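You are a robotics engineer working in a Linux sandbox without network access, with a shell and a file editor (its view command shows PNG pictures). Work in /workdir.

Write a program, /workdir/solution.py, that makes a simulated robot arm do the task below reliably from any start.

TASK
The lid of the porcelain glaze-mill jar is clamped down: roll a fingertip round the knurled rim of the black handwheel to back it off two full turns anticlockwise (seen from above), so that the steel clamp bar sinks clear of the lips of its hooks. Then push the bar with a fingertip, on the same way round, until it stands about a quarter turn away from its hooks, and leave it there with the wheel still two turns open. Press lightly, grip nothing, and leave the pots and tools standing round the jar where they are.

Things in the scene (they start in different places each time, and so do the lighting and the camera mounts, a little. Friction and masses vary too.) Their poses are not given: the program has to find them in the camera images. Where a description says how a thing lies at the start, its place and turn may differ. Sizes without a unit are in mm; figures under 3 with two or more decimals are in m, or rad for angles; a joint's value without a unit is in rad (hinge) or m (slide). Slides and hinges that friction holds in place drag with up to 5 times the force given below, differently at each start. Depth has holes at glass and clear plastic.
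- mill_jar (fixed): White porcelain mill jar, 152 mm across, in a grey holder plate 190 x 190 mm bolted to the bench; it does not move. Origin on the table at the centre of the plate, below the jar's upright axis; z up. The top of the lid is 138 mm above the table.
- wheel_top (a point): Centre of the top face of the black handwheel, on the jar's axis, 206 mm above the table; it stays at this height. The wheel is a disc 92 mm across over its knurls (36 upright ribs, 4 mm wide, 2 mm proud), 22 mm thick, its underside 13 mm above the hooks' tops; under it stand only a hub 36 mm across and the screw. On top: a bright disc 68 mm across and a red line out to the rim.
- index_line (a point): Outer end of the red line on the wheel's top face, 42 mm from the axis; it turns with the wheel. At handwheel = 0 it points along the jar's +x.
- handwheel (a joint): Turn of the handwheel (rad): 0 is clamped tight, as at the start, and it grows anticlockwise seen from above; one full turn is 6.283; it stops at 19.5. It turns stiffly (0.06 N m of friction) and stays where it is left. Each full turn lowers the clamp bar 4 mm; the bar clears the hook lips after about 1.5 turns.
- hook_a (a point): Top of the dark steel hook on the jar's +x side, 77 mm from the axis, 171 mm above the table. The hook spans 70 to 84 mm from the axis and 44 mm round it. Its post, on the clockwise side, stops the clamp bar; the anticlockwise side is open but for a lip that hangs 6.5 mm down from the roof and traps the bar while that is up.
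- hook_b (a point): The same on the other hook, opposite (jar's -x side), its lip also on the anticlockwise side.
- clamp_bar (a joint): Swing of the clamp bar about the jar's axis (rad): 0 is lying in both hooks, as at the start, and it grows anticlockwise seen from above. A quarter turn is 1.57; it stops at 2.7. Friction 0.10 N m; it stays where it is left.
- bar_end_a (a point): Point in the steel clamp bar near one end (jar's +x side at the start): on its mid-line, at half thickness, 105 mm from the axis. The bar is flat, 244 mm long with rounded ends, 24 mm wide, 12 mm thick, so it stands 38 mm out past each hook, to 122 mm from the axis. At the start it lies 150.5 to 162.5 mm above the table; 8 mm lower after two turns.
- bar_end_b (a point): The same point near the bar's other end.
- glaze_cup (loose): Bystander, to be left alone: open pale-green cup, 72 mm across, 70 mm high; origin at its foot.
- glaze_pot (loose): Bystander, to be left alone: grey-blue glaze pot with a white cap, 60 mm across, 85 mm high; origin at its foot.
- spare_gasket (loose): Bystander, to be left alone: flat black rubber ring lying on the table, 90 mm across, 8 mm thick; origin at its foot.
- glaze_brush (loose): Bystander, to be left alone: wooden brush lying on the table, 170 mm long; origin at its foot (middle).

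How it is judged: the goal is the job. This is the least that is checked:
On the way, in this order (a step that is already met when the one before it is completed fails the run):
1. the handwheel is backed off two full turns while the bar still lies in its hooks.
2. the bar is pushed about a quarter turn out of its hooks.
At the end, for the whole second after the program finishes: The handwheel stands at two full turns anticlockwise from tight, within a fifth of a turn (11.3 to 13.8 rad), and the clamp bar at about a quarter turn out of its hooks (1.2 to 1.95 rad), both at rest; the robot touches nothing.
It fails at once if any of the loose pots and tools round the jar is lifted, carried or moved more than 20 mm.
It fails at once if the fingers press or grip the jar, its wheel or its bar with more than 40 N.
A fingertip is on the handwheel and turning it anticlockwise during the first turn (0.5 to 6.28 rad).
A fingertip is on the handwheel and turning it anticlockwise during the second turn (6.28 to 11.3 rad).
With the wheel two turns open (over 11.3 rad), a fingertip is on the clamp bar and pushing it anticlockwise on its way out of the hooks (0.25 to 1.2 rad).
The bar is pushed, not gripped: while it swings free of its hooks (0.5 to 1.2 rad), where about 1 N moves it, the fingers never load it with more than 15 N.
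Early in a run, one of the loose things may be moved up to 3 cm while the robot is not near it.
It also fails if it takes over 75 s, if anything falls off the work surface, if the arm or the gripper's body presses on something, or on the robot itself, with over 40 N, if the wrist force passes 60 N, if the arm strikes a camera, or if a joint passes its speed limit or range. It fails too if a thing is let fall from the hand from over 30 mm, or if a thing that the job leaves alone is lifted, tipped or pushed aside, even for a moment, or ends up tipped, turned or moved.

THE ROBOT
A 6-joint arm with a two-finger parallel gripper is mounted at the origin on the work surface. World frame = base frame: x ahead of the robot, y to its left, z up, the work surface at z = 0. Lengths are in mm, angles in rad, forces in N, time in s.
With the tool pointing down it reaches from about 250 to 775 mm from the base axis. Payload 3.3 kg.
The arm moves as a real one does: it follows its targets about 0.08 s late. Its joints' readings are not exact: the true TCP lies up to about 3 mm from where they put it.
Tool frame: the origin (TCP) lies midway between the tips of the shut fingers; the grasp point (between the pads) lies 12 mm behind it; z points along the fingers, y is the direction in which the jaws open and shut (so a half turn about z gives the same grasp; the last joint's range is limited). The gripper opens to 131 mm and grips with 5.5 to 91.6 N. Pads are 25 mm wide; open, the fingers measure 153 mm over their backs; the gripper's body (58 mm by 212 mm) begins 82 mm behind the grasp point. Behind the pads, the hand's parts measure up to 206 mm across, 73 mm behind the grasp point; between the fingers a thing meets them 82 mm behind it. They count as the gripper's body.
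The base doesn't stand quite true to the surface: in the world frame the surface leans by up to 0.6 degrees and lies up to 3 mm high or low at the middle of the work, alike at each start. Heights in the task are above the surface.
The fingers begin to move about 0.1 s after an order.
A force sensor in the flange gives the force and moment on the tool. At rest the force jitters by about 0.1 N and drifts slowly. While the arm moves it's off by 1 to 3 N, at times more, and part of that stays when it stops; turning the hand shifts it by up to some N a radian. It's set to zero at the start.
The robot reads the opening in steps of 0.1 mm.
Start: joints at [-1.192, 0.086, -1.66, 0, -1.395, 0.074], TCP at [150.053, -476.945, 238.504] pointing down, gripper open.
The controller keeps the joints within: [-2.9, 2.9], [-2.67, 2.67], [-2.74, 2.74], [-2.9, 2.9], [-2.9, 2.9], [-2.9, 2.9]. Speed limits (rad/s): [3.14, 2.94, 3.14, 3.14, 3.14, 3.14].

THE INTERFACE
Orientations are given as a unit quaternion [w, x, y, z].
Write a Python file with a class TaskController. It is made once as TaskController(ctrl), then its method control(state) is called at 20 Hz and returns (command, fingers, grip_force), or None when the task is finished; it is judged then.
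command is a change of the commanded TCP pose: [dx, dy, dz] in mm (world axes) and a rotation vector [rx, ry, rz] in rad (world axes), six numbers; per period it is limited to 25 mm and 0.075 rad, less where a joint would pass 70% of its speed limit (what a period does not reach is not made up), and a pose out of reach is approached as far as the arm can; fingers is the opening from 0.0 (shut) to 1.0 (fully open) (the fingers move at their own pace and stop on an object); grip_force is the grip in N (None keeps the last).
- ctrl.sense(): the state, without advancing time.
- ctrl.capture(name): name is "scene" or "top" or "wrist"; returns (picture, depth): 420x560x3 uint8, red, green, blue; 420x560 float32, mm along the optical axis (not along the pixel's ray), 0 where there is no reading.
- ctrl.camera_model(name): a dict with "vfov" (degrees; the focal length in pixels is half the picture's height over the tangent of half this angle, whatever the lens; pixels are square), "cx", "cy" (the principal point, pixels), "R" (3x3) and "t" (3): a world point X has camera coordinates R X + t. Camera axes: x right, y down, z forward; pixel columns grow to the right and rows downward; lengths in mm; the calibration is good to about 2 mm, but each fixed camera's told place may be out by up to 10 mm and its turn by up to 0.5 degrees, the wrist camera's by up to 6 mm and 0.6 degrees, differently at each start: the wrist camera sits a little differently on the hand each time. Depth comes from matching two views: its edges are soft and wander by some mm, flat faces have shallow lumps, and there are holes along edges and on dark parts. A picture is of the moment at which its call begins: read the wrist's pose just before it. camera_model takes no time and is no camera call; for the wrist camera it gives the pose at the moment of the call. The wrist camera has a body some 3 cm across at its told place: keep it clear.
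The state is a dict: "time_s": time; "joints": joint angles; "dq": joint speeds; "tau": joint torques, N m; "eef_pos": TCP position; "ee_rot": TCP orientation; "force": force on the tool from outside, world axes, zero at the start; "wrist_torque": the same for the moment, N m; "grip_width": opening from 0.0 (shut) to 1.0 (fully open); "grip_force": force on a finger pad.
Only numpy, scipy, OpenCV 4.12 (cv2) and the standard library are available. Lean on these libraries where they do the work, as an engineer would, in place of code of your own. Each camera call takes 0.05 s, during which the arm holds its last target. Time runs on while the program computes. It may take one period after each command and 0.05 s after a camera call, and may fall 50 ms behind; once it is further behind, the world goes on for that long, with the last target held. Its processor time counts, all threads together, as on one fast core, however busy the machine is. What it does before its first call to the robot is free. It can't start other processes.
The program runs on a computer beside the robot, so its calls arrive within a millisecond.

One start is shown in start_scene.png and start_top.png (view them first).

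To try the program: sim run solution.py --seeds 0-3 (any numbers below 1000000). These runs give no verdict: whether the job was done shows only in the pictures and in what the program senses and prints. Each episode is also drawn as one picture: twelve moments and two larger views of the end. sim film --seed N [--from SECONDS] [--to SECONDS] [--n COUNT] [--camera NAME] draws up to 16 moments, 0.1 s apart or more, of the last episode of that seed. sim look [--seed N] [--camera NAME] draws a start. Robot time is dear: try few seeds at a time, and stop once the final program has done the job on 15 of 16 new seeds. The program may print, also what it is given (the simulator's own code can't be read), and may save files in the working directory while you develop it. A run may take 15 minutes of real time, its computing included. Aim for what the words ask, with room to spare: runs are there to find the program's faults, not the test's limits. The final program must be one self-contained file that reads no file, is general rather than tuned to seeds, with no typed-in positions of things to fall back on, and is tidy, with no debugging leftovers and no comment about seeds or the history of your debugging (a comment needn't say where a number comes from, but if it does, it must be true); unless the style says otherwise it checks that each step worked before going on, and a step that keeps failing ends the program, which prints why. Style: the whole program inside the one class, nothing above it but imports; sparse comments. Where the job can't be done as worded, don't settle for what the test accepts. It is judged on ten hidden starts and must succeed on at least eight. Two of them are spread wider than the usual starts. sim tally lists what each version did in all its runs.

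View /workdir/start_scene.png

View /workdir/start_top.png

```bash
cd /workdir; ls -la; sim --help; sim run --help; nproc; python -V
```

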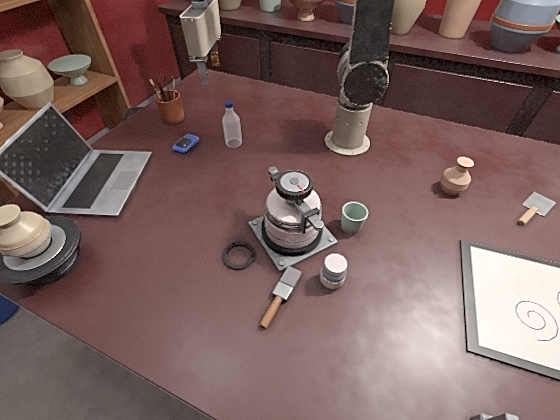

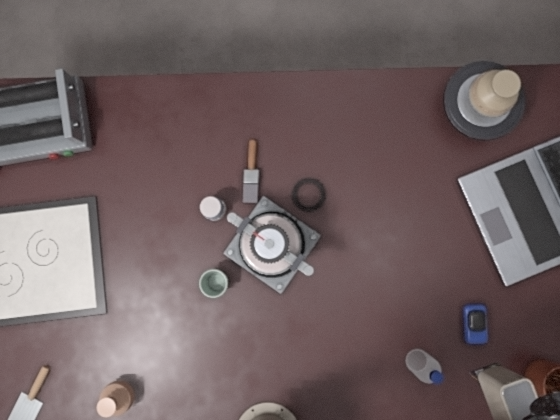

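```text
total 652
drwxr-xr-x  3 agent agent   4096 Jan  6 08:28 .
drwxr-xr-x 23 root  root    4096 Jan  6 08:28 ..
drwxr-xr-x  2 agent agent   4096 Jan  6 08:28 pics
-rw-r--r--  1 agent agent 361730 Jan  1  1970 start_scene.png
-rw-r--r--  1 agent agent 290688 Jan  1  1970 start_top.png
usage: sim [-h] {run,look,film,tally} ...

positional arguments:
  {run,look,film,tally}

options:
  -h, --help            show this help message and exit
usage: sim run [-h] [--seeds SEEDS] [--film] program

positional arguments:
  program

options:
  -h, --help     show this help message and exit
  --seeds SEEDS
  --film
4
Python 3.13.15
```

```bash
cd /workdir; mkdir -p dev; cat > dev/probe.py <<'E'
import numpy as np, pickle, time
class TaskController:
    def __init__(s, ctrl):
        s.c=ctrl
    def control(s, st):
        d={'st':st}
        for n in ('scene','top','wrist'):
            d[n]=(s.c.camera_model(n),)+tuple(s.c.capture(n))
        print(st); print([d[n][0] for n in ('scene','top','wrist')])
        pickle.dump(d,open('/workdir/dev/p_%d.pkl'%(time.time()*1000),'wb'))
        return None
E
sim run dev/probe.py --seeds 0-3; ls dev pics; sim look --help; sim film --help
```

```text
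seed 0: ran (1.45 s)
  peaks (forces smoothed over 0.04 s; joint_speed as a share of its limit): {'wrist_N': 0.03, 'joint_speed': 0.0}
  printed:
    {'time_s': 0.0, 'joints': array([-1.19201697e+00,  8.64900791e-02, -1.66076810e+00,  1.14368089e-04,
           -1.39520018e+00,  7.39680375e-02]), 'dq': array([ 1.39683384e-03, -8.39632795e-04, -1.70461618e-03, -1.83401968e-03,
           -3.88458965e-03,  1.69766241e-05]), 'tau': array([ 2.07574629e-01, -2.85912566e+01,  1.91076599e+01, -9.51011248e-01,
            3.74354352e-03,  2.78018075e-03]), 'eef_pos': array([ 150.00007759, -476.72994374,  238.08656021]), 'ee_rot': array([-2.77297721e-04,  8.06254873e-01, -5.91568160e-01, -3.37101811e-04]), 'force': array([0., 0., 0.]), 'wrist_torque': array([-6.27189659e-05, -8.82475888e-04,  5.33818842e-04]), 'grip_force': 0.0, 'grip_width': 0.9998932764140877}
    [{'vfov': 68.58391255449986, 'cx': 277.1224519644533, 'cy': 210.28952867872917, 'R': array([[-0.44269869,  0.89660488,  0.01084258],
           [ 0.6898386 ,  0.348283  , -0.63468233],
           [-0.57283556, -0.2734934 , -0.77269708]]), 't': array([ 286.87039688, -283.79279715, 1172.67681813])}, {'vfov': 47.67302402040257, 'cx': 277.86796465118414, 'cy': 212.25383659698787, 'R': array([[-0.0101604 , -0.99993436,  0.00529594],
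           [-0.99643672,  0.00968111, -0.08378626],
           [ 0.08372949, -0.00612837, -0.99646968]]), 't': array([ -55.57896668,  584.13785977, 1230.84875775])}, {'vfov': 66.95032281484828, 'cx': 278.1411388386343, 'cy': 216.20165569856866, 'R': array([[-9.53916168e-01, -3.00073000e-01, -3.71799747e-04],
           [-2.88813752e-01,  9.17785979e-01,  2.72498648e-01],
           [-8.14282542e-02,  2.60048247e-01, -9.62156094e-01]]), 't': array([ -0.58556204, 444.99708077, 564.78108657])}]
seed 1: ran (1.45 s)
  peaks (forces smoothed over 0.04 s; joint_speed as a share of its limit): {'wrist_N': 0.03, 'joint_speed': 0.0}
  printed:
    {'time_s': 0.0, 'joints': array([-1.19200201e+00,  8.65037878e-02, -1.66078896e+00,  9.94785946e-05,
           -1.39519595e+00,  7.40076034e-02]), 'dq': array([-0.00049428,  0.00049347, -0.00130127, -0.00080967,  0.0013778 ,
            0.00240313]), 'tau': array([ 2.09100523e-01, -2.86004836e+01,  1.91111425e+01, -9.49966271e-01,
            1.15191605e-02,  6.51820410e-03]), 'eef_pos': array([ 149.99952342, -476.72219936,  238.07077422]), 'ee_rot': array([-2.79120615e-04,  8.06248361e-01, -5.91577026e-01, -3.53859287e-04]), 'force': array([0., 0., 0.]), 'wrist_torque': array([0.0102284 , 0.00681854, 0.00385417]), 'grip_force': 0.0, 'grip_width': 0.9998932764140877}
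    [{'vfov': 68.58391255449986, 'cx': 277.1224519644533, 'cy': 210.28952867872917, 'R': array([[-0.38715228,  0.9219835 ,  0.00771603],
           [ 0.70202454,  0.30019338, -0.64579059],
           [-0.59772457, -0.24460246, -0.76347559]]), 't': array([ 250.51204894, -304.11767158, 1151.38471908])}, {'vfov': 47.67302402040257, 'cx': 277.86796465118414, 'cy': 212.25383659698787, 'R': array([[-1.99885778e-02, -9.99798634e-01, -1.77415599e-03],
           [-9.95404579e-01,  2.00668813e-02, -9.36324924e-02],
           [ 9.36492398e-02, -1.05577364e-04, -9.95605247e-01]]), 't': array([ -30.12115161,  576.0043958 , 1245.36002793])}, {'vfov': 66.95032281484828, 'cx': 278.1411388386343, 'cy': 216.20165569856866, 'R': array([[-9.53916168e-01, -3.00073000e-01, -3.71799747e-04],
           [-2.88813752e-01,  9.17785979e-01,  2.72498648e-01],
           [-8.14282542e-02,  2.60048247e-01, -9.62156094e-01]]), 't': array([ -0.58842149, 444.99791051, 564.77668235])}]
seed 2: ran (1.45 s)
  peaks (forces smoothed over 0.04 s; joint_speed as a share of its limit): {'wrist_N': 0.03, 'joint_speed': 0.0}
  printed:
    {'time_s': 0.0, 'joints': array([-1.19198188e+00,  8.65042998e-02, -1.66077934e+00,  1.12973173e-04,
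           -1.39521223e+00,  7.40196041e-02]), 'dq': array([-8.35311275e-04, -1.21394280e-03,  2.77303918e-03,  2.90832386e-04,
            5.27057721e-05, -1.99387015e-03]), 'tau': array([ 2.07599907e-01, -2.86066862e+01,  1.91073849e+01, -9.51151523e-01,
            4.38202599e-03, -5.10307276e-03]), 'eef_pos': array([ 150.01280771, -476.71592512,  238.07432382]), 'ee_rot': array([-2.86647025e-04,  8.06250066e-01, -5.91574699e-01, -3.53378322e-04]), 'force': array([0., 0., 0.]), 'wrist_torque': array([-0.00015702,  0.00148596,  0.00112055]), 'grip_force': 0.0, 'grip_width': 0.9998932764140877}
    [{'vfov': 68.58391255449986, 'cx': 277.1224519644533, 'cy': 210.28952867872917, 'R': array([[-0.44952209,  0.89319936, -0.01117113],
           [ 0.68301075,  0.33562649, -0.64873043],
           [-0.57569628, -0.29924866, -0.76093629]]), 't': array([ 309.63203973, -292.05019207, 1170.29628338])}, {'vfov': 47.67302402040257, 'cx': 277.86796465118414, 'cy': 212.25383659698787, 'R': array([[ 0.01413386, -0.9994945 ,  0.02847774],
           [-0.9957713 , -0.01665532, -0.09034444],
           [ 0.09077308, -0.0270804 , -0.99550334]]), 't': array([ -70.22873176,  586.46317655, 1254.02391608])}, {'vfov': 66.95032281484828, 'cx': 278.1411388386343, 'cy': 216.20165569856866, 'R': array([[-9.53916168e-01, -3.00073000e-01, -3.71799747e-04],
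           [-2.88813752e-01,  9.17785979e-01,  2.72498648e-01],
           [-8.14282542e-02,  2.60048247e-01, -9.62156094e-01]]), 't': array([ -0.59201951, 445.0056834 , 564.77352731])}]
seed 3: ran (1.45 s)
  peaks (forces smoothed over 0.04 s; joint_speed as a share of its limit): {'wrist_N': 0.03, 'joint_speed': 0.0}
  printed:
    {'time_s': 0.0, 'joints': array([-1.19199639e+00,  8.65016083e-02, -1.66079428e+00,  1.11273252e-04,
           -1.39517582e+00,  7.39997216e-02]), 'dq': array([-0.00128568,  0.00137777,  0.00133327,  0.0008352 , -0.00214458,
           -0.00135166]), 'tau': array([ 2.01710576e-01, -2.86171070e+01,  1.91057996e+01, -9.43257243e-01,
            7.70248293e-03, -1.04350795e-03]), 'eef_pos': array([ 150.0077028 , -476.72422922,  238.06879769]), 'ee_rot': array([-2.79537513e-04,  8.06251747e-01, -5.91572416e-01, -3.43576911e-04]), 'force': array([0., 0., 0.]), 'wrist_torque': array([-0.00805225,  0.0012612 ,  0.00613843]), 'grip_force': 0.0, 'grip_width': 0.9998932764140877}
    [{'vfov': 68.58391255449986, 'cx': 277.1224519644533, 'cy': 210.28952867872917, 'R': array([[-0.43072807,  0.90245613, -0.00680148],
           [ 0.69332349,  0.32606904, -0.64263639],
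           [-0.57773339, -0.28151715, -0.76614112]]), 't': array([ 299.29470688, -299.74324595, 1170.43584262])}, {'vfov': 47.67302402040257, 'cx': 277.86796465118414, 'cy': 212.25383659698787, 'R': array([[ 0.02349553, -0.99971935, -0.00303073],
           [-0.99799749, -0.02327676, -0.05881501],
           [ 0.05872796,  0.00440655, -0.9982643 ]]), 't': array([ -50.41781758,  558.39780598, 1272.90925312])}, {'vfov': 66.95032281484828, 'cx': 278.1411388386343, 'cy': 216.20165569856866, 'R': array([[-9.53916168e-01, -3.00073000e-01, -3.71799747e-04],
           [-2.88813752e-01,  9.17785979e-01,  2.72498648e-01],
           [-8.14282542e-02,  2.60048247e-01, -9.62156094e-01]]), 't': array([ -0.58744744, 444.99923172, 564.77878614])}]
4 run
dev:
p_1799224165509.pkl
p_1799224165730.pkl
p_1799224165742.pkl
p_1799224165754.pkl
probe.py

pics:
usage: sim look [-h] [--seed SEED] [--camera CAMERA]

options:
  -h, --help       show this help message and exit
  --seed SEED
  --camera CAMERA
usage: sim film [-h] [--seed SEED] [--from START] [--to STOP] [--n N]
                [--camera CAMERA]

options:
  -h, --help       show this help message and exit
  --seed SEED
  --from START
  --to STOP
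  --n N
  --camera CAMERA
```

```bash
cd /workdir; cat > dev/v.py <<'E'
import pickle,glob,numpy as np,cv2
rows=[]
for f in sorted(glob.glob('dev/p_*.pkl')):
    d=pickle.load(open(f,'rb'))
    r=[]
    for n in ('top','wrist'):
        m,im,dp=d[n]
        fo=210/np.tan(np.radians(m['vfov']/2))
        v,u=np.mgrid[:420,:560]
        P=(np.dstack([(u-m['cx'])/fo*dp,(v-m['cy'])/fo*dp,dp])-m['t'])@m['R']
        z=cv2.applyColorMap(np.clip(P[...,2]+10,0,255).astype(np.uint8),cv2.COLORMAP_TURBO); z[dp==0]=0
        r+=[im[...,::-1]]+([z] if n=='top' else [])
        print(n,-m['R'].T@m['t'])
    rows.append(np.hstack(r))
cv2.imwrite('dev/v.png',np.vstack(rows))
E
python dev/v.py
```

View /workdir/dev/v.png

```text
top [ 483.70883425  -43.01511926 1303.38923424]
wrist [ 173.95047255 -555.46006603  422.14344333]
top [ 456.12831438  -41.54221626 1293.76626638]
wrist [ 173.94899051 -555.45859864  422.14177882]
top [ 471.1441955   -26.46603691 1303.36863943]
wrist [ 173.9475463  -555.4659917   422.13662373]
top [ 478.43337039  -53.68731869 1275.74053283]
wrist [ 173.95183716 -555.45812438  422.14624353]
```

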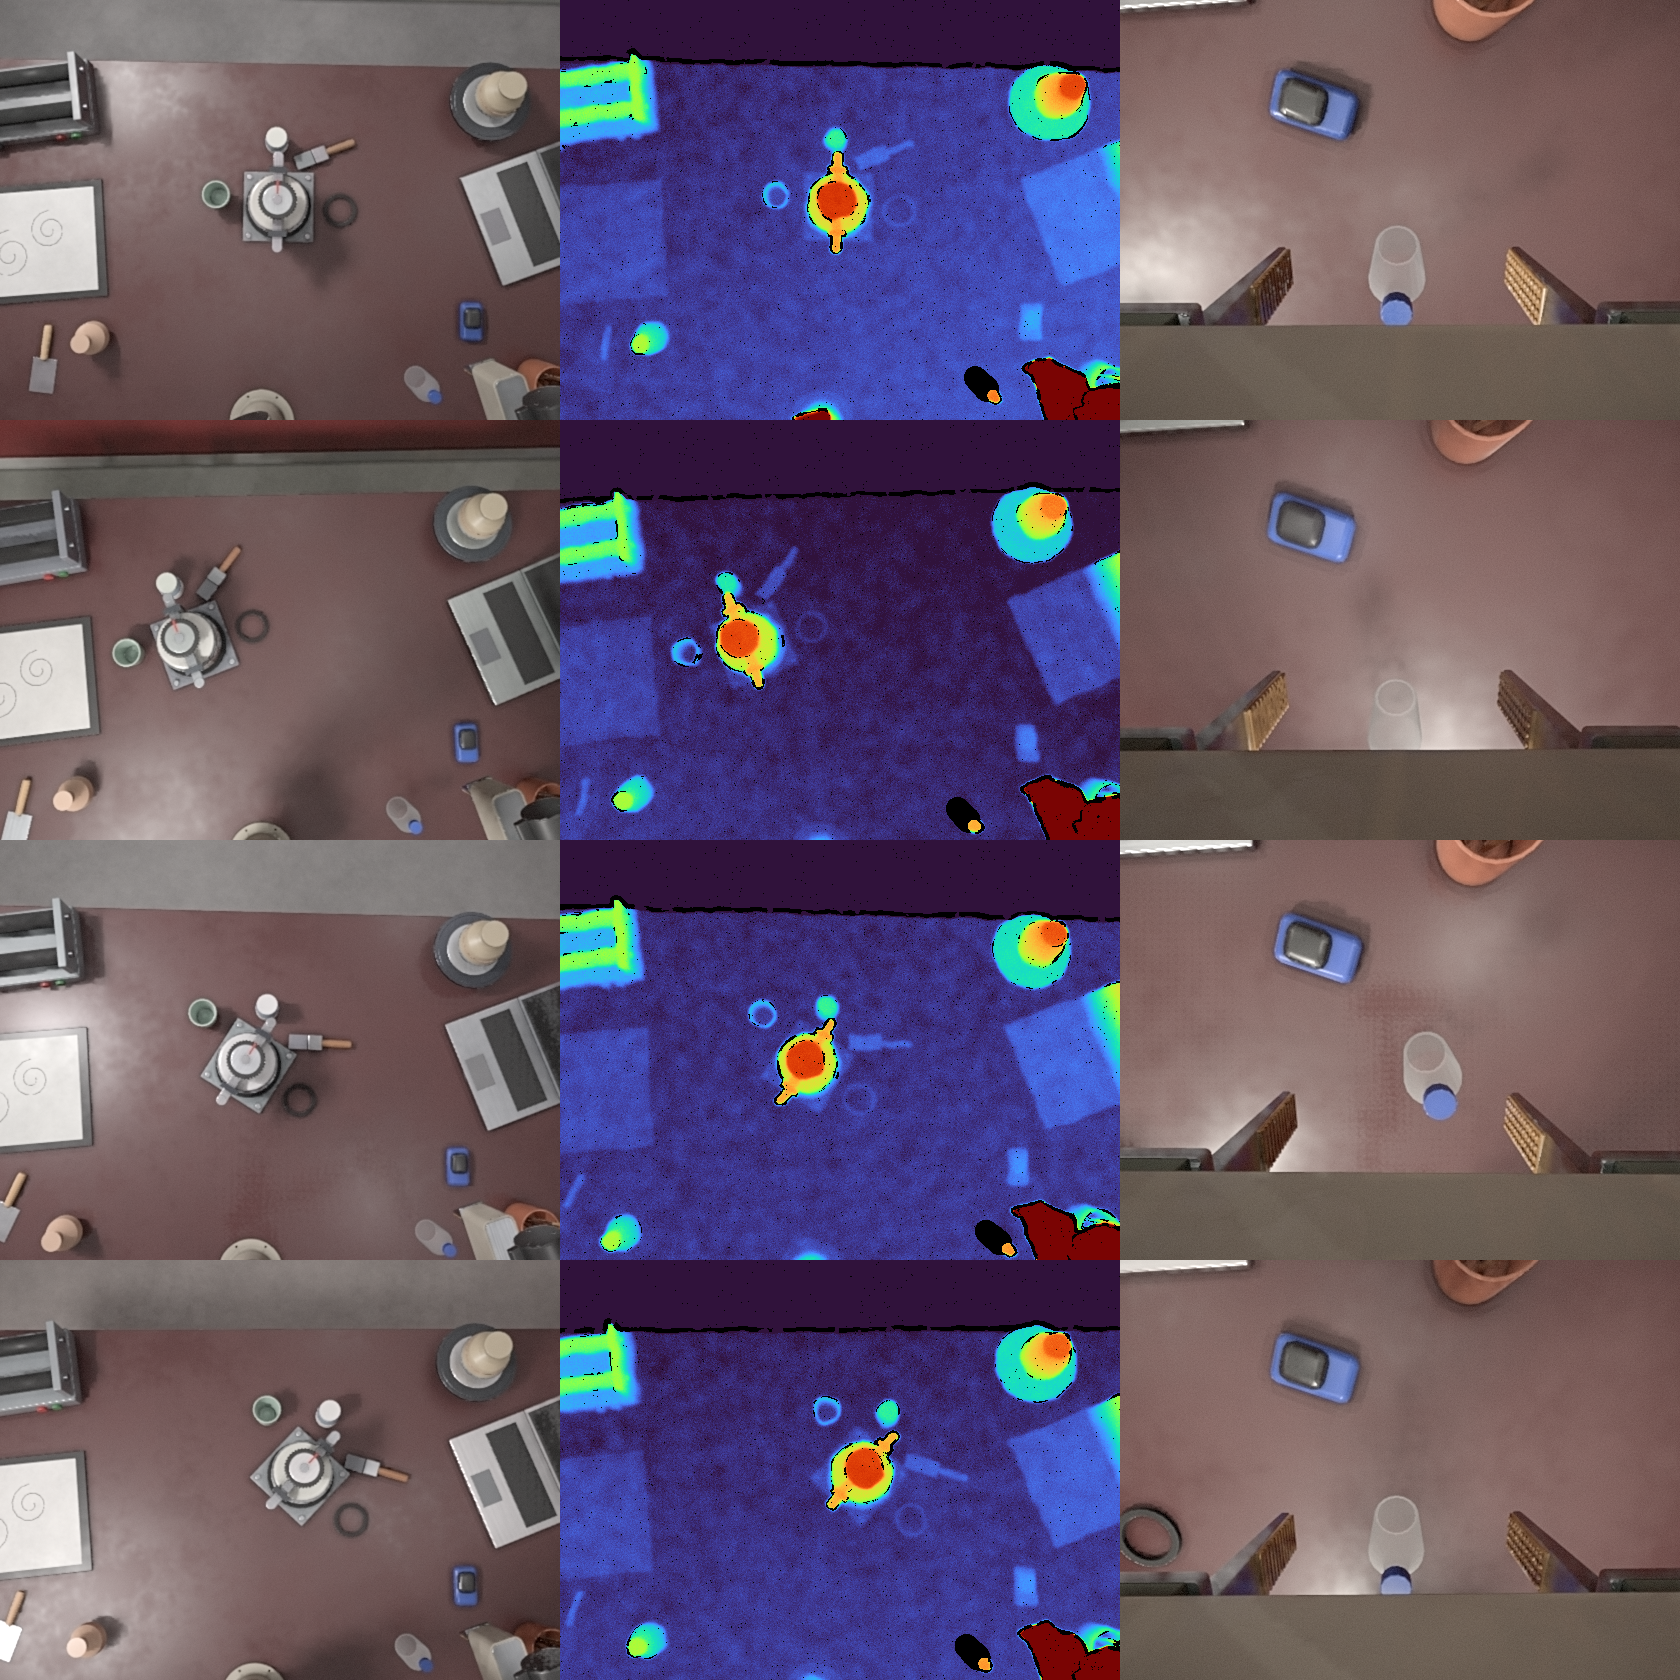

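```bash
cd /workdir; cat > dev/base.py <<'E'
import numpy as np, pickle, time, cv2
from scipy.spatial.transform import Rotation as Rot
class TaskController:
    def __init__(s, ctrl):
        s.c=ctrl; s.g=None; s.log=[]; s.caps=[]
    def control(s, st):
        s.st=st
        if s.g is None:
            s.p=st['eef_pos'].copy(); s.R=Rot.from_quat(st['ee_rot'],scalar_first=True); s.g=s.run()
        s.log.append((st,s.p.copy(),getattr(s,'tag','')))
        try: c=next(s.g)
        except StopIteration:
            pickle.dump((s.log,s.caps),open('/workdir/dev/last.pkl','wb')); return None
        s.p=s.p+c[:3]; s.R=Rot.from_rotvec(c[3:])*s.R
        return c,0.0,20.
    def cap(s,n):
        m=s.c.camera_model(n); im,dp=s.c.capture(n); s.caps.append((n,m,im,dp,s.st))
        fo=210/np.tan(np.radians(m['vfov']/2)); v,u=np.mgrid[:420,:560]
        P=(np.dstack([(u-m['cx'])/fo*dp,(v-m['cy'])/fo*dp,dp])-m['t'])@m['R']; P[dp==0]=np.nan
        return im,P
    def down(s,yaw):
        return Rot.from_euler('z',yaw)*Rot.from_euler('x',np.pi)
    def move(s,p,R=None,v=250):
        d=np.r_[p-s.p,(R*s.R.inv()).as_rotvec() if R is not None else np.zeros(3)]
        n=int(np.ceil(max(np.linalg.norm(d[:3])/v,np.linalg.norm(d[3:])/0.9,.2)*20*1.5))
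        for k in np.diff((1-np.cos(np.linspace(0,np.pi,n+1)))/2): yield d*k
    def wait(s,n):
        for _ in range(n): yield np.zeros(6)
    def run(s):
        im,P=s.cap('top')
        m=(abs(P[...,2]-206)<15)&(P[...,0]>300)&(abs(P[...,1])<300)
        c=np.median(P[m],0); print(c, s.R.as_matrix())
        yaw=np.arctan2(c[1],c[0]); e=np.array([np.cos(yaw),np.sin(yaw),0])
        yield from s.move(s.p+[0,0,70])
        yield from s.move(np.r_[c[:2],280]-e*50,s.down(yaw),300)
        yield from s.wait(8)
        print(s.p,s.st['eef_pos'],s.st['joints'])
        im,P=s.cap('wrist'); s.cap('scene')
        m=(abs(P[...,2]-206)<10)&(np.linalg.norm(P[...,:2]-c[:2],axis=2)<70)
        c=np.r_[cv2.minEnclosingCircle(P[m][:,:2].astype('f4'))[0],np.median(P[m][:,2])];print(c)
        for a in (0,np.pi/2,np.pi/4):
            u=-np.array([np.cos(yaw+a),np.sin(yaw+a),0])
            yield from s.move(np.r_[c[:2],230]+u*75)
            yield from s.move(np.r_[c[:2],188]+u*75)
            yield from s.wait(8)
            f0=s.st['force'].copy(); s.tag='touch'
            for k in range(120):
                f=s.st['force']-f0
                if np.linalg.norm(f)>1.5: print(k,round((s.p-c)@u,2),round((s.st['eef_pos']-c)@u,2),f.round(1))
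                if np.linalg.norm(f)>10: break
                yield np.r_[-u*.25,0,0,0]
            for k in range(6):
                yield np.zeros(6)
                print('h',round((s.p-c)@u,2),round((s.st['eef_pos']-c)@u,2),(s.st['force']-f0).round(1))
            s.cap('wrist'); s.cap('scene');s.cap('top'); s.tag=''
            yield from s.move(s.p+u*10)
            yield from s.move(s.p+[0,0,42])
E
sim run dev/base.py --seeds 0
cat > dev/v2.py <<'E'
import pickle,numpy as np,cv2
log,caps=pickle.load(open('dev/last.pkl','rb'))
ims=[c[2][...,::-1] for c in caps if c[0]=='wrist']
ims2=[cv2.resize(c[2][40:250,160:440,::-1],None,fx=2,fy=2,interpolation=cv2.INTER_CUBIC) for c in caps if c[0]=='scene']
m,dp=caps[1][1],caps[1][3]
fo=210/np.tan(np.radians(m['vfov']/2)); v,u=np.mgrid[:420,:560]
P=(np.dstack([(u-m['cx'])/fo*dp,(v-m['cy'])/fo*dp,dp])-m['t'])@m['R']
z=cv2.applyColorMap(np.clip((P[...,2]-100)*2,0,255).astype(np.uint8),cv2.COLORMAP_TURBO); z[dp==0]=0
a=ims+[z]+ims2
cv2.imwrite('dev/v.png',np.vstack([np.hstack(a[i:i+3]) for i in (0,3,6)]))
E
python dev/v2.py
```

View /workdir/dev/v.png

```text
seed 0: ran (26.0 s)
  peaks (forces smoothed over 0.04 s; joint_speed as a share of its limit): {'wrist_N': 12.27, 'joint_speed': 0.25}
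  printed:
    [ 577.20123947 -119.22027537  206.06232619] [[ 3.00093996e-01 -9.53909612e-01 -2.15498950e-04]
     [-9.53909238e-01 -3.00094069e-01  8.45982675e-04]
     [-8.71660962e-04 -4.83078818e-05 -9.99999619e-01]]
    [ 528.23484364 -109.10632066  280.        ] [ 527.96878393 -109.16896191  280.24329693] [-1.35377391e-01  1.72039944e-01 -1.47595419e+00  1.34763753e-04
     -1.49356263e+00  6.82438949e-02]
    [ 563.89318848 -122.25245667  207.45890892]
    90 52.5 52.78 [-1.6  0.5 -0. ]
    91 52.25 52.78 [-2.1  0.7  0.8]
    92 52.0 52.76 [-3.2  1.1  1.5]
    93 51.75 52.76 [-4.6  1.5  2.2]
    94 51.5 52.72 [-6.3  2.   3.1]
    95 51.25 52.69 [-7.4  2.3  3.8]
    96 51.0 52.69 [-8.2  2.6  4.5]
    97 50.75 52.69 [-9.   2.7  5.4]
    h 50.75 52.68 [-10.    2.8   6. ]
    h 50.75 52.66 [-10.3   3.    6.3]
    h 50.75 52.68 [-10.5   2.8   6.1]
    h 50.75 52.66 [-10.3   3.2   6. ]
    h 50.75 52.67 [-10.1   3.1   6.3]
    h 50.75 52.66 [-10.3   3.2   6. ]
    91 52.25 52.87 [-0.9 -2.7 -0.1]
    92 52.0 52.8 [-1.1 -3.9 -0. ]
    93 51.75 52.77 [-0.9 -5.3 -0.1]
    94 51.5 52.76 [-0.8 -5.7 -0.5]
    95 51.25 52.75 [-0.8 -6.5 -0.8]
    96 51.0 52.72 [-1.7 -6.9 -0.6]
    97 50.75 52.71 [-1.  -7.9 -0.6]
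    98 50.5 52.71 [-1.1 -8.5 -1.1]
    99 50.25 52.69 [-0.8 -9.3 -1.3]
    100 50.0 52.68 [ -1.2 -10.2  -1.3]
    h 50.0 52.65 [ -1.9 -10.5  -0.9]
    h 50.0 52.66 [ -1.8 -10.6  -1. ]
    h 50.0 52.67 [ -1.7 -10.3  -1. ]
    h 50.0 52.66 [ -2.1 -10.7  -1.2]
    h 50.0 52.67 [ -1.7 -10.6  -0.9]
    h 50.0 52.67 [ -2.2 -10.3  -1.1]
    83 54.25 54.81 [-2.3 -0.6  0.2]
    84 54.0 54.69 [-2.7 -1.2  0.6]
    85 53.75 54.62 [-3.7 -1.8  0.9]
    86 53.5 54.55 [-4.6 -2.6  1.1]
    87 53.25 54.53 [-5.6 -2.7  1.5]
    88 53.0 54.49 [-6.5 -3.2  1.8]
    89 52.75 54.47 [-6.9 -3.3  2. ]
    90 52.5 54.45 [-7.6 -3.8  2.6]
    91 52.25 54.42 [-8.2 -4.1  2.8]
    92 52.0 54.4 [-9.2 -5.   2.9]
    h 52.0 54.39 [-9.7 -4.9  3.7]
    h 52.0 54.38 [-10.2  -4.7   3.5]
    h 52.0 54.39 [-9.8 -4.8  3.7]
    h 52.0 54.39 [-9.9 -4.8  3.6]
    h 52.0 54.37 [-9.8 -4.7  3.7]
    h 52.0 54.39 [-9.7 -4.8  3.6]
seed 0 drawn, picture: /workdir/pics/film_5_0.png
1 run
```

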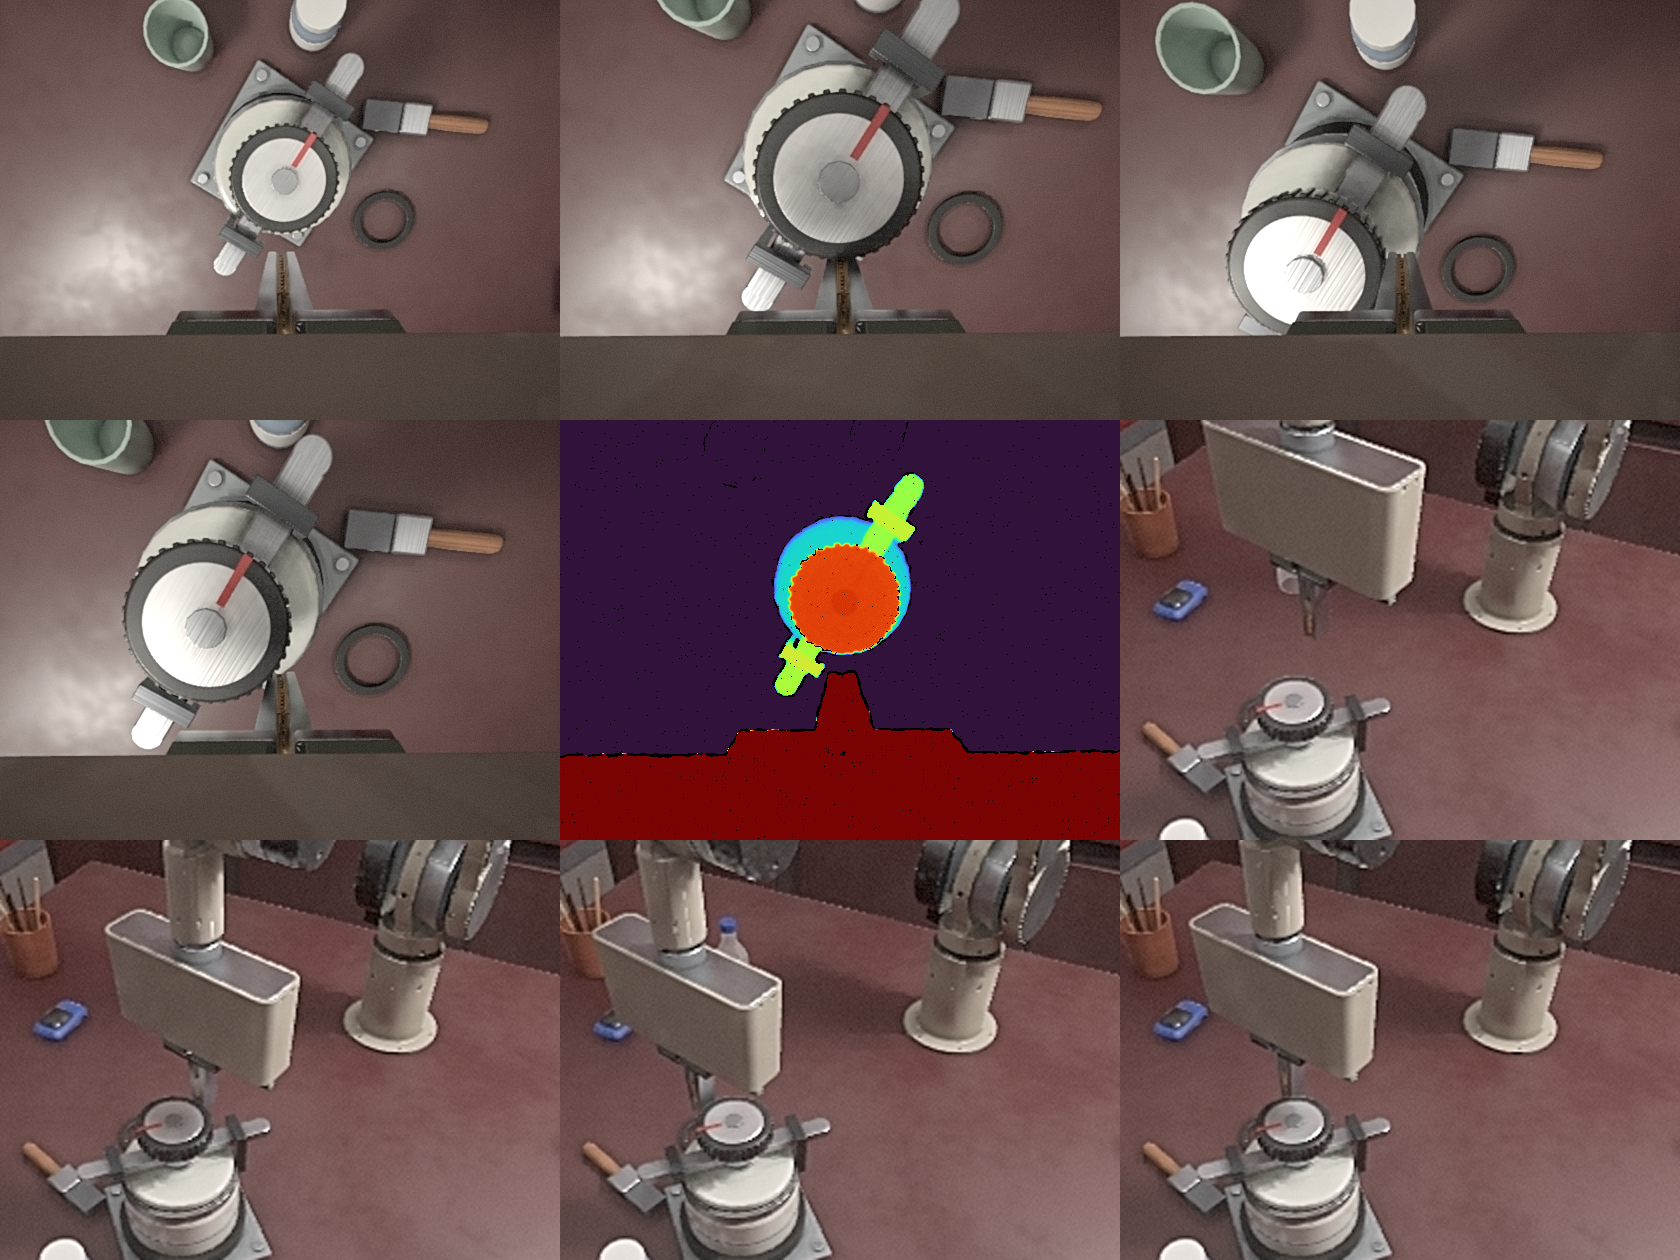

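```bash
cd /workdir; cat > solution.py <<'E'
import cv2
import numpy as np
from scipy.optimize import least_squares
from scipy.spatial.transform import Rotation


class TaskController:
    """Rolls the shut fingertips round the handwheel, then pushes the clamp bar out of its hooks."""

    DT = 0.05
    WHEEL_TOP, WHEEL_RADIUS, LID_TOP = 206.0, 46.0, 138.0
    WHEEL_GOAL, BAR_GOAL = 4 * np.pi, np.pi / 2
    LOOK_HEIGHT, HOVER_HEIGHT, ROLL_HEIGHT, PUSH_HEIGHT = 290.0, 230.0, 189.0, 140.0
    ROLL_SPEED = 32.0
    ROLL_RATIO = 1.22  # wheel turn per turn of the fingertip round it, without slip
    PRESS_MIN, PRESS_MAX = 9.0, 22.0
    PUSH_RADIUS = 107.0
    PUSH_OFFSET = 21.0  # from the bar's mid-line to the TCP while they touch

    class Failure(Exception):
        pass

    def __init__(self, ctrl):
        self.ctrl = ctrl
        self.steps = self.job()
        self.pos = None
        self.wheel = 0.0

    def control(self, state):
        self.state = state
        if self.pos is None:
            self.pos = np.array(state["eef_pos"], float)
            self.rot = Rotation.from_quat(state["ee_rot"], scalar_first=True)
        command = next(self.steps, None)
        if command is None:
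            return None
        self.pos = self.pos + command[:3]
        self.rot = Rotation.from_rotvec(command[3:]) * self.rot
        return command, 0.0, 30.0

    # The job

    def job(self):
        try:
            yield from self.find_jar()
            yield from self.open_wheel()
            yield from self.swing_bar()
            print(f"Done: wheel at {self.wheel:.2f} rad, bar at {self.bar:.2f} rad.")
        except self.Failure as why:
            print(f"Stopped: {why}.")
            yield from self.move(np.r_[self.pos[:2], max(self.pos[2], self.LOOK_HEIGHT)])
        yield from self.wait(0.3)

    def find_jar(self):
        for name in ("top", "scene", "top"):
            centre = self.search_table(name)
            if centre is not None:
                break
        else:
            raise self.Failure("the fixed cameras do not show the jar")
        self.axis = self.seen_axis = centre
        self.floor = 0.0
        self.yaw = self.bearing(centre)
        yield from self.move(np.r_[self.pos[:2], self.LOOK_HEIGHT])
        yield from self.inspect(first=True)
        self.axis = self.seen_axis.copy()
        # The wrist camera's height and the nominal one are about equally uncertain.
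        self.floor = (self.seen_top - self.WHEEL_TOP) / 2

    def open_wheel(self):
        for _ in range(4):
            yield from self.roll()
            yield from self.inspect()
            if abs(self.wheel - self.WHEEL_GOAL) < 0.3:
                break
        else:
            raise self.Failure(f"the wheel stays at {self.wheel:.2f} rad")
        if abs(self.bar) > 0.2:
            raise self.Failure(f"the bar left its hooks with the wheel, by {self.bar:.2f} rad")

    def swing_bar(self):
        for _ in range(3):
            yield from self.push()
            yield from self.inspect()
            if self.bar > self.BAR_GOAL - 0.2:
                break
        if abs(self.bar - self.BAR_GOAL) > 0.3:
            raise self.Failure(f"the bar stays at {self.bar:.2f} rad")
        if abs(self.wheel - self.WHEEL_GOAL) > 1.0:
            raise self.Failure(f"the wheel moved with the bar, to {self.wheel:.2f} rad")

    def inspect(self, first=False):
        """Reads the wheel and the bar from above."""
        for back in (50.0, 75.0, 25.0):
            yield from self.move(self.at(-back * self.unit(self.yaw), self.LOOK_HEIGHT), self.yaw)
            yield from self.wait(0.3)
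            model, picture, depth = self.shoot("wrist")
            points = self.cloud(model, depth)
            if not self.fit_wheel(points):
                continue
            line, bar = self.line_angle(model, picture), self.bar_angle(points)
            if line is None or bar is None:
                continue
            if first:
                self.line_zero, self.bar_zero = line, bar
            self.update_wheel(line)
            self.bar = (bar - self.bar_zero + 0.4) % np.pi - 0.4
            return
        raise self.Failure("the wrist camera does not show the wheel's line and the bar")

    def roll(self):
        """Circles the rim with the hand's turn fixed, holding the radial force."""
        way = np.sign(self.WHEEL_GOAL - self.wheel)
        # Start so as to finish where the wrist camera has the wheel in view.
        angle = self.yaw + np.pi - way * 0.6 - (self.WHEEL_GOAL - self.wheel) / self.ROLL_RATIO
        radius = self.WHEEL_RADIUS + 28
        yield from self.move(self.at(radius * self.unit(angle), self.HOVER_HEIGHT))
        yield from self.lower(self.ROLL_HEIGHT)
        tare = self.force()
        while (self.force() - tare)[:2] @ self.unit(angle) < 4:
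            radius -= 0.5
            if radius < self.WHEEL_RADIUS - 8:
                raise self.Failure("the fingertip does not meet the wheel's rim")
            yield self.step(self.at(radius * self.unit(angle), self.ROLL_HEIGHT))

        press, speed, track = self.PRESS_MIN, 0.0, []
        fix_angle, fix_wheel, tick = angle, self.wheel, 0
        while (left := way * (self.WHEEL_GOAL - self.wheel)) > 0.02:
            tip = self.state["eef_pos"][:2]
            out = self.unit(self.bearing(tip - self.axis))
            load = self.force() - tare
            if np.linalg.norm(load) > 33 or self.state["time_s"] > 70:
                yield from self.leave_rim(angle, radius)
                raise self.Failure(f"the wheel does not turn on from {self.wheel:.2f} rad")
            normal = load[:2] @ out
            radius += np.clip(0.07 * (normal - press), -0.5, 1.0)
            wanted = min(self.ROLL_SPEED, 8 + 80 * left) * np.clip(normal / press * 2 - 0.3, 0.2, 1)
            speed += np.clip(wanted - speed, -4, 3)
            turn = way * speed * self.DT / radius
            angle += turn
            self.wheel += turn * self.ROLL_RATIO
            if normal > press / 2:
                track.append(tip)
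            yield self.step(self.at(radius * self.unit(angle), self.ROLL_HEIGHT))

            tick += 1
            if tick % 8 == 0 and out @ self.unit(self.yaw) < 0.45:
                line = self.line_angle(*self.shoot("wrist")[:2])
                if line is not None:
                    self.update_wheel(line, way)
                    if abs(angle - fix_angle) > 0.6:
                        if (self.wheel - fix_wheel) / (angle - fix_angle) < 0.7 * self.ROLL_RATIO:
                            press = min(press + 3, self.PRESS_MAX)
                        fix_angle, fix_wheel = angle, self.wheel
        yield from self.leave_rim(angle, radius)
        self.refine_axis(np.array(track).reshape(-1, 2))

    def leave_rim(self, angle, radius):
        yield from self.move(self.at((radius + 12) * self.unit(angle), self.ROLL_HEIGHT), speed=60)
        yield from self.move(np.r_[self.pos[:2], self.floor + self.HOVER_HEIGHT])

    def push(self):
        """Pushes one end of the bar with the back of a finger, turning the hand with it."""
        def tip(angle, height):
            offset = self.PUSH_RADIUS * self.unit(angle) - self.PUSH_OFFSET * self.unit(angle + np.pi / 2)
            return self.at(offset, height)

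        def reach(zero):
            arc = zero + np.linspace(0, self.BAR_GOAL, 7)
            return max(abs(np.linalg.norm(tip(a, 0)[:2]) - 510) for a in arc)

        zero = min((self.bar_zero, self.bar_zero + np.pi), key=reach)
        middle = zero + self.BAR_GOAL / 2
        flip = np.pi * round((self.yaw - middle) / np.pi)
        angle, end = zero + self.bar - 0.14, zero + self.BAR_GOAL
        yield from self.move(tip(angle, self.HOVER_HEIGHT), angle + flip)
        yield from self.lower(self.PUSH_HEIGHT)
        tare, speed = self.force(), 0.0
        while angle < end and np.linalg.norm(self.force() - tare) < 13:
            wanted = 0.15 if angle < zero + self.bar + 0.08 else min(0.4, 0.05 + 2 * (end - angle))
            speed = min(wanted, speed + 0.03)
            angle += speed * self.DT
            yield self.step(tip(angle, self.PUSH_HEIGHT), angle + flip)
        if angle >= end:
            yield from self.wait(0.2)
        yield from self.move(tip(angle - 0.1, self.PUSH_HEIGHT), angle - 0.1 + flip, speed=60)
        yield from self.move(np.r_[self.pos[:2], self.floor + self.HOVER_HEIGHT])

    # Motion

    def step(self, pos, yaw=None):
        turn = np.zeros(3)
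        if yaw is not None:
            turn = (Rotation.from_euler("xz", [np.pi, yaw]) * self.rot.inv()).as_rotvec()
        return np.r_[pos - self.pos, turn]

    def glide(self, pos, yaw, speed):
        whole = self.step(pos, yaw)
        seconds = max(np.linalg.norm(whole[:3]) / speed, np.linalg.norm(whole[3:]) / 1.3, 0.25)
        count = int(np.ceil(seconds * np.pi / 2 / self.DT))
        return np.outer(np.diff(-np.cos(np.linspace(0, np.pi, count + 1))) / 2, whole)

    def move(self, pos, yaw=None, speed=350.0):
        yield from self.glide(pos, yaw, speed)

    def lower(self, height):
        yield from self.wait(0.2)
        tare = self.force()
        for command in self.glide(np.r_[self.pos[:2], self.floor + height], None, 80.0):
            if self.force()[2] - tare[2] > 10:
                raise self.Failure("the fingertip met something on its way down")
            yield command
        yield from self.wait(0.25)

    def wait(self, seconds):
        for _ in range(round(seconds / self.DT)):
            yield np.zeros(6)

    def force(self):
        return np.array(self.state["force"], float)

    def at(self, offset, height):
        return np.r_[self.axis + offset, self.floor + height]

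    # Perception

    def shoot(self, name):
        return self.ctrl.camera_model(name), *self.ctrl.capture(name)

    def cloud(self, model, depth):
        rows, cols = np.nonzero(depth)
        rays = np.c_[cols - model["cx"], rows - model["cy"]] / self.focal(model, depth)
        return (np.c_[rays, np.ones(len(rays))] * depth[rows, cols, None] - model["t"]) @ model["R"]

    def search_table(self, name):
        """Finds the place with a disc at the wheel's height and a ring round it at the lid's."""
        model, _, depth = self.shoot(name)
        points = self.cloud(model, depth)
        cell, half = 5.0, 900.0
        points = points[(np.abs(points[:, :2]) < half).all(1)]
        table = points[np.abs(points[:, 2]) < 25][::20]
        if len(table) < 100:
            return None
        plane = least_squares(lambda p: table[:, :2] @ p[:2] + p[2] - table[:, 2],
                              np.zeros(3), loss="cauchy", f_scale=3).x
        height = points[:, 2] - points[:, :2] @ plane[:2] - plane[2]
        cells = ((points[:, :2] + half) / cell).astype(int)
        distance = np.hypot(*np.mgrid[-16:17, -16:17]) * cell

        def cover(level, inner, outer):
            grid = np.zeros((int(2 * half / cell),) * 2, np.float32)
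            grid[tuple(cells[np.abs(height - level) < 12].T)] = 1
            ring = ((distance >= inner) & (distance <= outer)).astype(np.float32)
            return cv2.filter2D(grid, -1, ring / ring.sum())

        disc = cover(self.WHEEL_TOP, 0, 44) - cover(self.WHEEL_TOP, 54, 75)
        score = disc * (0.2 + cover(self.LID_TOP, 52, 74))
        best = np.unravel_index(score.argmax(), score.shape)
        return (np.array(best) + 0.5) * cell - half if disc[best] > 0.5 else None

    def fit_wheel(self, points):
        """Locates the wheel's top as the wrist camera sees it, mounting error included."""
        near = np.linalg.norm(points[:, :2] - self.seen_axis, axis=1) < 85
        points = points[near & (np.abs(points[:, 2] - self.WHEEL_TOP) < 18)]
        if len(points) < 1000:
            return False
        top = np.median(points[:, 2])
        face = points[np.abs(points[:, 2] - top) < 5, :2]
        face = face[np.linalg.norm(face - np.median(face, axis=0), axis=1) < 56]
        hull = cv2.convexHull(face.astype(np.float32))[:, 0].astype(float)
        fit = least_squares(lambda c: np.linalg.norm(hull - c[:2], axis=1) - c[2],
                            np.r_[face.mean(0), self.WHEEL_RADIUS], loss="soft_l1").x
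        if abs(fit[2] - self.WHEEL_RADIUS) > 5:
            return False
        self.seen_axis, self.seen_top = fit[:2], top
        return True

    def line_angle(self, model, picture):
        """World bearing of the red line, or None while it is hidden."""
        angles = np.radians(np.arange(0, 360, 2))
        ring = self.seen_axis + np.arange(17, 40, 1.5)[:, None, None] * self.unit(angles)
        seen = np.dstack([ring, np.full(ring.shape[:2], self.seen_top)]) @ model["R"].T + model["t"]
        pixels = seen[..., :2] / seen[..., 2:] * self.focal(model, picture) + [model["cx"], model["cy"]]
        polar = cv2.remap(picture, pixels.astype(np.float32), None, cv2.INTER_LINEAR)
        red, green, blue = polar.astype(float).transpose(2, 0, 1)
        redness = (red - green - np.abs(green - blue)) / (red + 30)
        profile = np.quantile(redness, 0.35, axis=0) - np.median(redness)
        peak = profile.argmax()
        if profile[peak] < 0.12:
            return None
        weight = np.maximum(profile - profile[peak] / 2, 0) * (np.cos(angles - angles[peak]) > 0.95)
        return self.bearing(weight @ self.unit(angles))

    def bar_angle(self, points):
        """World bearing of the bar, modulo a half turn, from the ends that stand out past the hooks."""
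        offset = points[:, :2] - self.seen_axis
        radius = np.linalg.norm(offset, axis=1)
        height = points[:, 2] - self.seen_top + self.WHEEL_TOP
        ends = offset[(radius > 93) & (radius < 118) & (height > 146) & (height < 170)]
        if len(ends) < 100:
            return None
        mean = np.exp(2j * np.arctan2(ends[:, 1], ends[:, 0])).mean()
        return np.angle(mean) / 2 if abs(mean) > 0.9 else None

    def update_wheel(self, line, way=0):
        """Corrects the wheel's count; slip can only leave it behind the count."""
        expected = self.wheel - way * 1.5
        self.wheel = expected + (line - self.line_zero - expected + np.pi) % (2 * np.pi) - np.pi

    def refine_axis(self, track):
        """The fingertip is symmetric, so a whole lap of contact is centred on the jar's axis."""
        offset = track - self.axis
        angle = np.unwrap(np.arctan2(offset[:, 1], offset[:, 0]))
        if len(angle) > 50 and np.ptp(angle) > 2 * np.pi:
            terms = np.c_[self.unit(angle), self.unit(2 * angle), self.unit(4 * angle), np.ones(len(angle))]
            self.axis = self.axis + np.linalg.lstsq(terms, np.linalg.norm(offset, axis=1), rcond=None)[0][:2]

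    @staticmethod
    def focal(model, image):
        return image.shape[0] / 2 / np.tan(np.radians(model["vfov"]) / 2)

    @staticmethod
    def unit(angle):
        return np.stack([np.cos(angle), np.sin(angle)], axis=-1)

    @staticmethod
    def bearing(vector):
        return np.arctan2(vector[1], vector[0])
E
cat > dev/tail.py <<'E'

import pickle, time
Base=TaskController
class TaskController(Base):
    def __init__(s,c):
        super().__init__(c); s.log=[]; s.caps=[]; s.fix=[]
    def control(s,st):
        r=super().control(st)
        g=s.steps; name=''; loc={}
        while g is not None and getattr(g,'gi_frame',None):
            if g.gi_code.co_name in('roll','push'): name=g.gi_code.co_name; loc=g.gi_frame.f_locals
            last=g.gi_code.co_name; g=g.gi_yieldfrom
        if r is not None:
            s.log.append(dict(st=st,pos=s.pos,name=last,wheel=s.wheel,axis=s.axis,tare=loc.get('tare'),press=loc.get('press'),angle=loc.get('angle')))
        else:
            fn='/workdir/dev/r_%d_%d.pkl'%(s.axis[0],s.axis[1]); print(fn)
            pickle.dump((s.log,s.caps,s.fix),open(fn,'wb'))
        return r
    def shoot(s,n):
        r=super().shoot(n); s.caps.append((n,s.state['time_s'],r[0],r[1],getattr(s,'seen_axis',None),getattr(s,'seen_top',None))); return r
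    def update_wheel(s,line,way=0):
        w=s.wheel; super().update_wheel(line,way); s.fix.append((s.state['time_s'],w,s.wheel))
    def inspect(s,first=False):
        yield from super().inspect(first)
        print('t %.1f wheel %.2f bar %.2f'%(s.state['time_s'],s.wheel,s.bar),'axis',s.axis.round(1),'seen',s.seen_axis.round(1),round(s.seen_top,1),'zero %.2f %.2f'%(s.line_zero,s.bar_zero))
E
cat > dev/plot.py <<'E'
import pickle,sys,numpy as np,cv2
rows=[]
for f in sys.argv[1:]:
    log,caps,fix=pickle.load(open(f,'rb'))
    im=np.full((330,1600,3),255,np.uint8); X=lambda t:int(t*1600/60); Y=lambda v:int(230-v*9)
    for v in range(-10,26,5): cv2.line(im,(0,Y(v)),(1600,Y(v)),(200,200,200)); cv2.putText(im,str(v),(0,Y(v)),0,.4,(0,0,0))
    for t in range(0,60,5): cv2.putText(im,str(t),(X(t),325),0,.4,(0,0,0))
    prev=None; N=[];T=[];B=[]
    for l in log:
        st=l['st']
        if l['name'] in('roll','push') and l['tare'] is not None:
            F=st['force']-l['tare']; o=st['eef_pos'][:2]-l['axis']; r=np.linalg.norm(o); o/=r
            v=[F[:2]@o,F[1]*o[0]-F[0]*o[1],F[2],l['wheel'],(r-50) if r<80 else r-100]
            if l['name']=='roll' and l['press']: N.append(v[0]);T.append(v[1]);pr=l['press']
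            if l['name']=='push': B.append(np.linalg.norm(F))
            if prev:
                for a,b,c in zip(prev[1],v,[(0,0,255),(255,0,0),(0,160,0),(0,0,0),(255,0,255)]): cv2.line(im,(X(prev[0]),Y(a)),(X(st['time_s']),Y(b)),c)
            prev=(st['time_s'],v)
        else: prev=None
    for t,a,b in fix: cv2.circle(im,(X(t),Y(b)),3,(0,0,0))
    cv2.putText(im,f,(30,15),0,.5,(0,0,0)); rows.append(im)
    print(f,'normal %.1f max %.1f tang %.1f press %.0f barmax %.1f'%(np.mean(N),max(N),np.mean(T),pr,max(B+[0])),'maxcorr %.2f'%max(abs(a-b) for t,a,b in fix),'j6',round(max(abs(l['st']['joints'][5]) for l in log),2))
cv2.imwrite('dev/v.png',np.vstack(rows))
E
cat > dev/go.sh <<'E'
cd /workdir; mkdir -p dev/old; mv dev/r_*.pkl dev/old 2>/dev/null; cat solution.py dev/tail.py > dev/t.py; sim run dev/t.py --seeds $1; python dev/plot.py dev/r_*.pkl
E
sh dev/go.sh 0-1
```

View /workdir/dev/v.png

```text
seed 0: ran (41.5 s)
  peaks (forces smoothed over 0.04 s; joint_speed as a share of its limit): {'wrist_N': 17.72, 'joint_speed': 0.48}
  printed:
    t 3.1 wheel 0.00 bar 0.00 axis [ 577.5 -117.5] seen [ 565.  -122.4] 207.4 zero -0.75 -0.77
    t 28.2 wheel 12.64 bar 0.00 axis [ 569.3 -121.4] seen [ 564.9 -122.4] 207.3 zero -0.75 -0.77
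    t 39.9 wheel 12.63 bar 1.54 axis [ 569.3 -121.4] seen [ 565.1 -122.2] 207.4 zero -0.75 -0.77
    Done: wheel at 12.63 rad, bar at 1.54 rad.
    /workdir/dev/r_569_-121.pkl
seed 1: ran (42.6 s)
  peaks (forces smoothed over 0.04 s; joint_speed as a share of its limit): {'wrist_N': 19.98, 'joint_speed': 0.46}
  printed:
    t 4.1 wheel 0.00 bar 0.00 axis [552.5 187.5] seen [552.1 173.3] 205.2 zero 0.35 0.35
    t 29.0 wheel 12.62 bar -0.01 axis [556.8 171.2] seen [551.8 173.5] 205.3 zero 0.35 0.35
    t 41.0 wheel 12.63 bar 1.56 axis [556.8 171.2] seen [552.3 173.4] 205.3 zero 0.35 0.35
    Done: wheel at 12.63 rad, bar at 1.56 rad.
    /workdir/dev/r_556_171.pkl
seed 0 drawn, picture: /workdir/pics/film_7_0.png
seed 1 drawn, picture: /workdir/pics/film_7_1.png
2 run
dev/r_556_171.pkl normal 8.7 max 17.2 tang -2.0 press 9 barmax 9.2 maxcorr 0.43 j6 1.75
dev/r_569_-121.pkl normal 9.1 max 15.7 tang -2.1 press 9 barmax 11.9 maxcorr 0.53 j6 1.1
```

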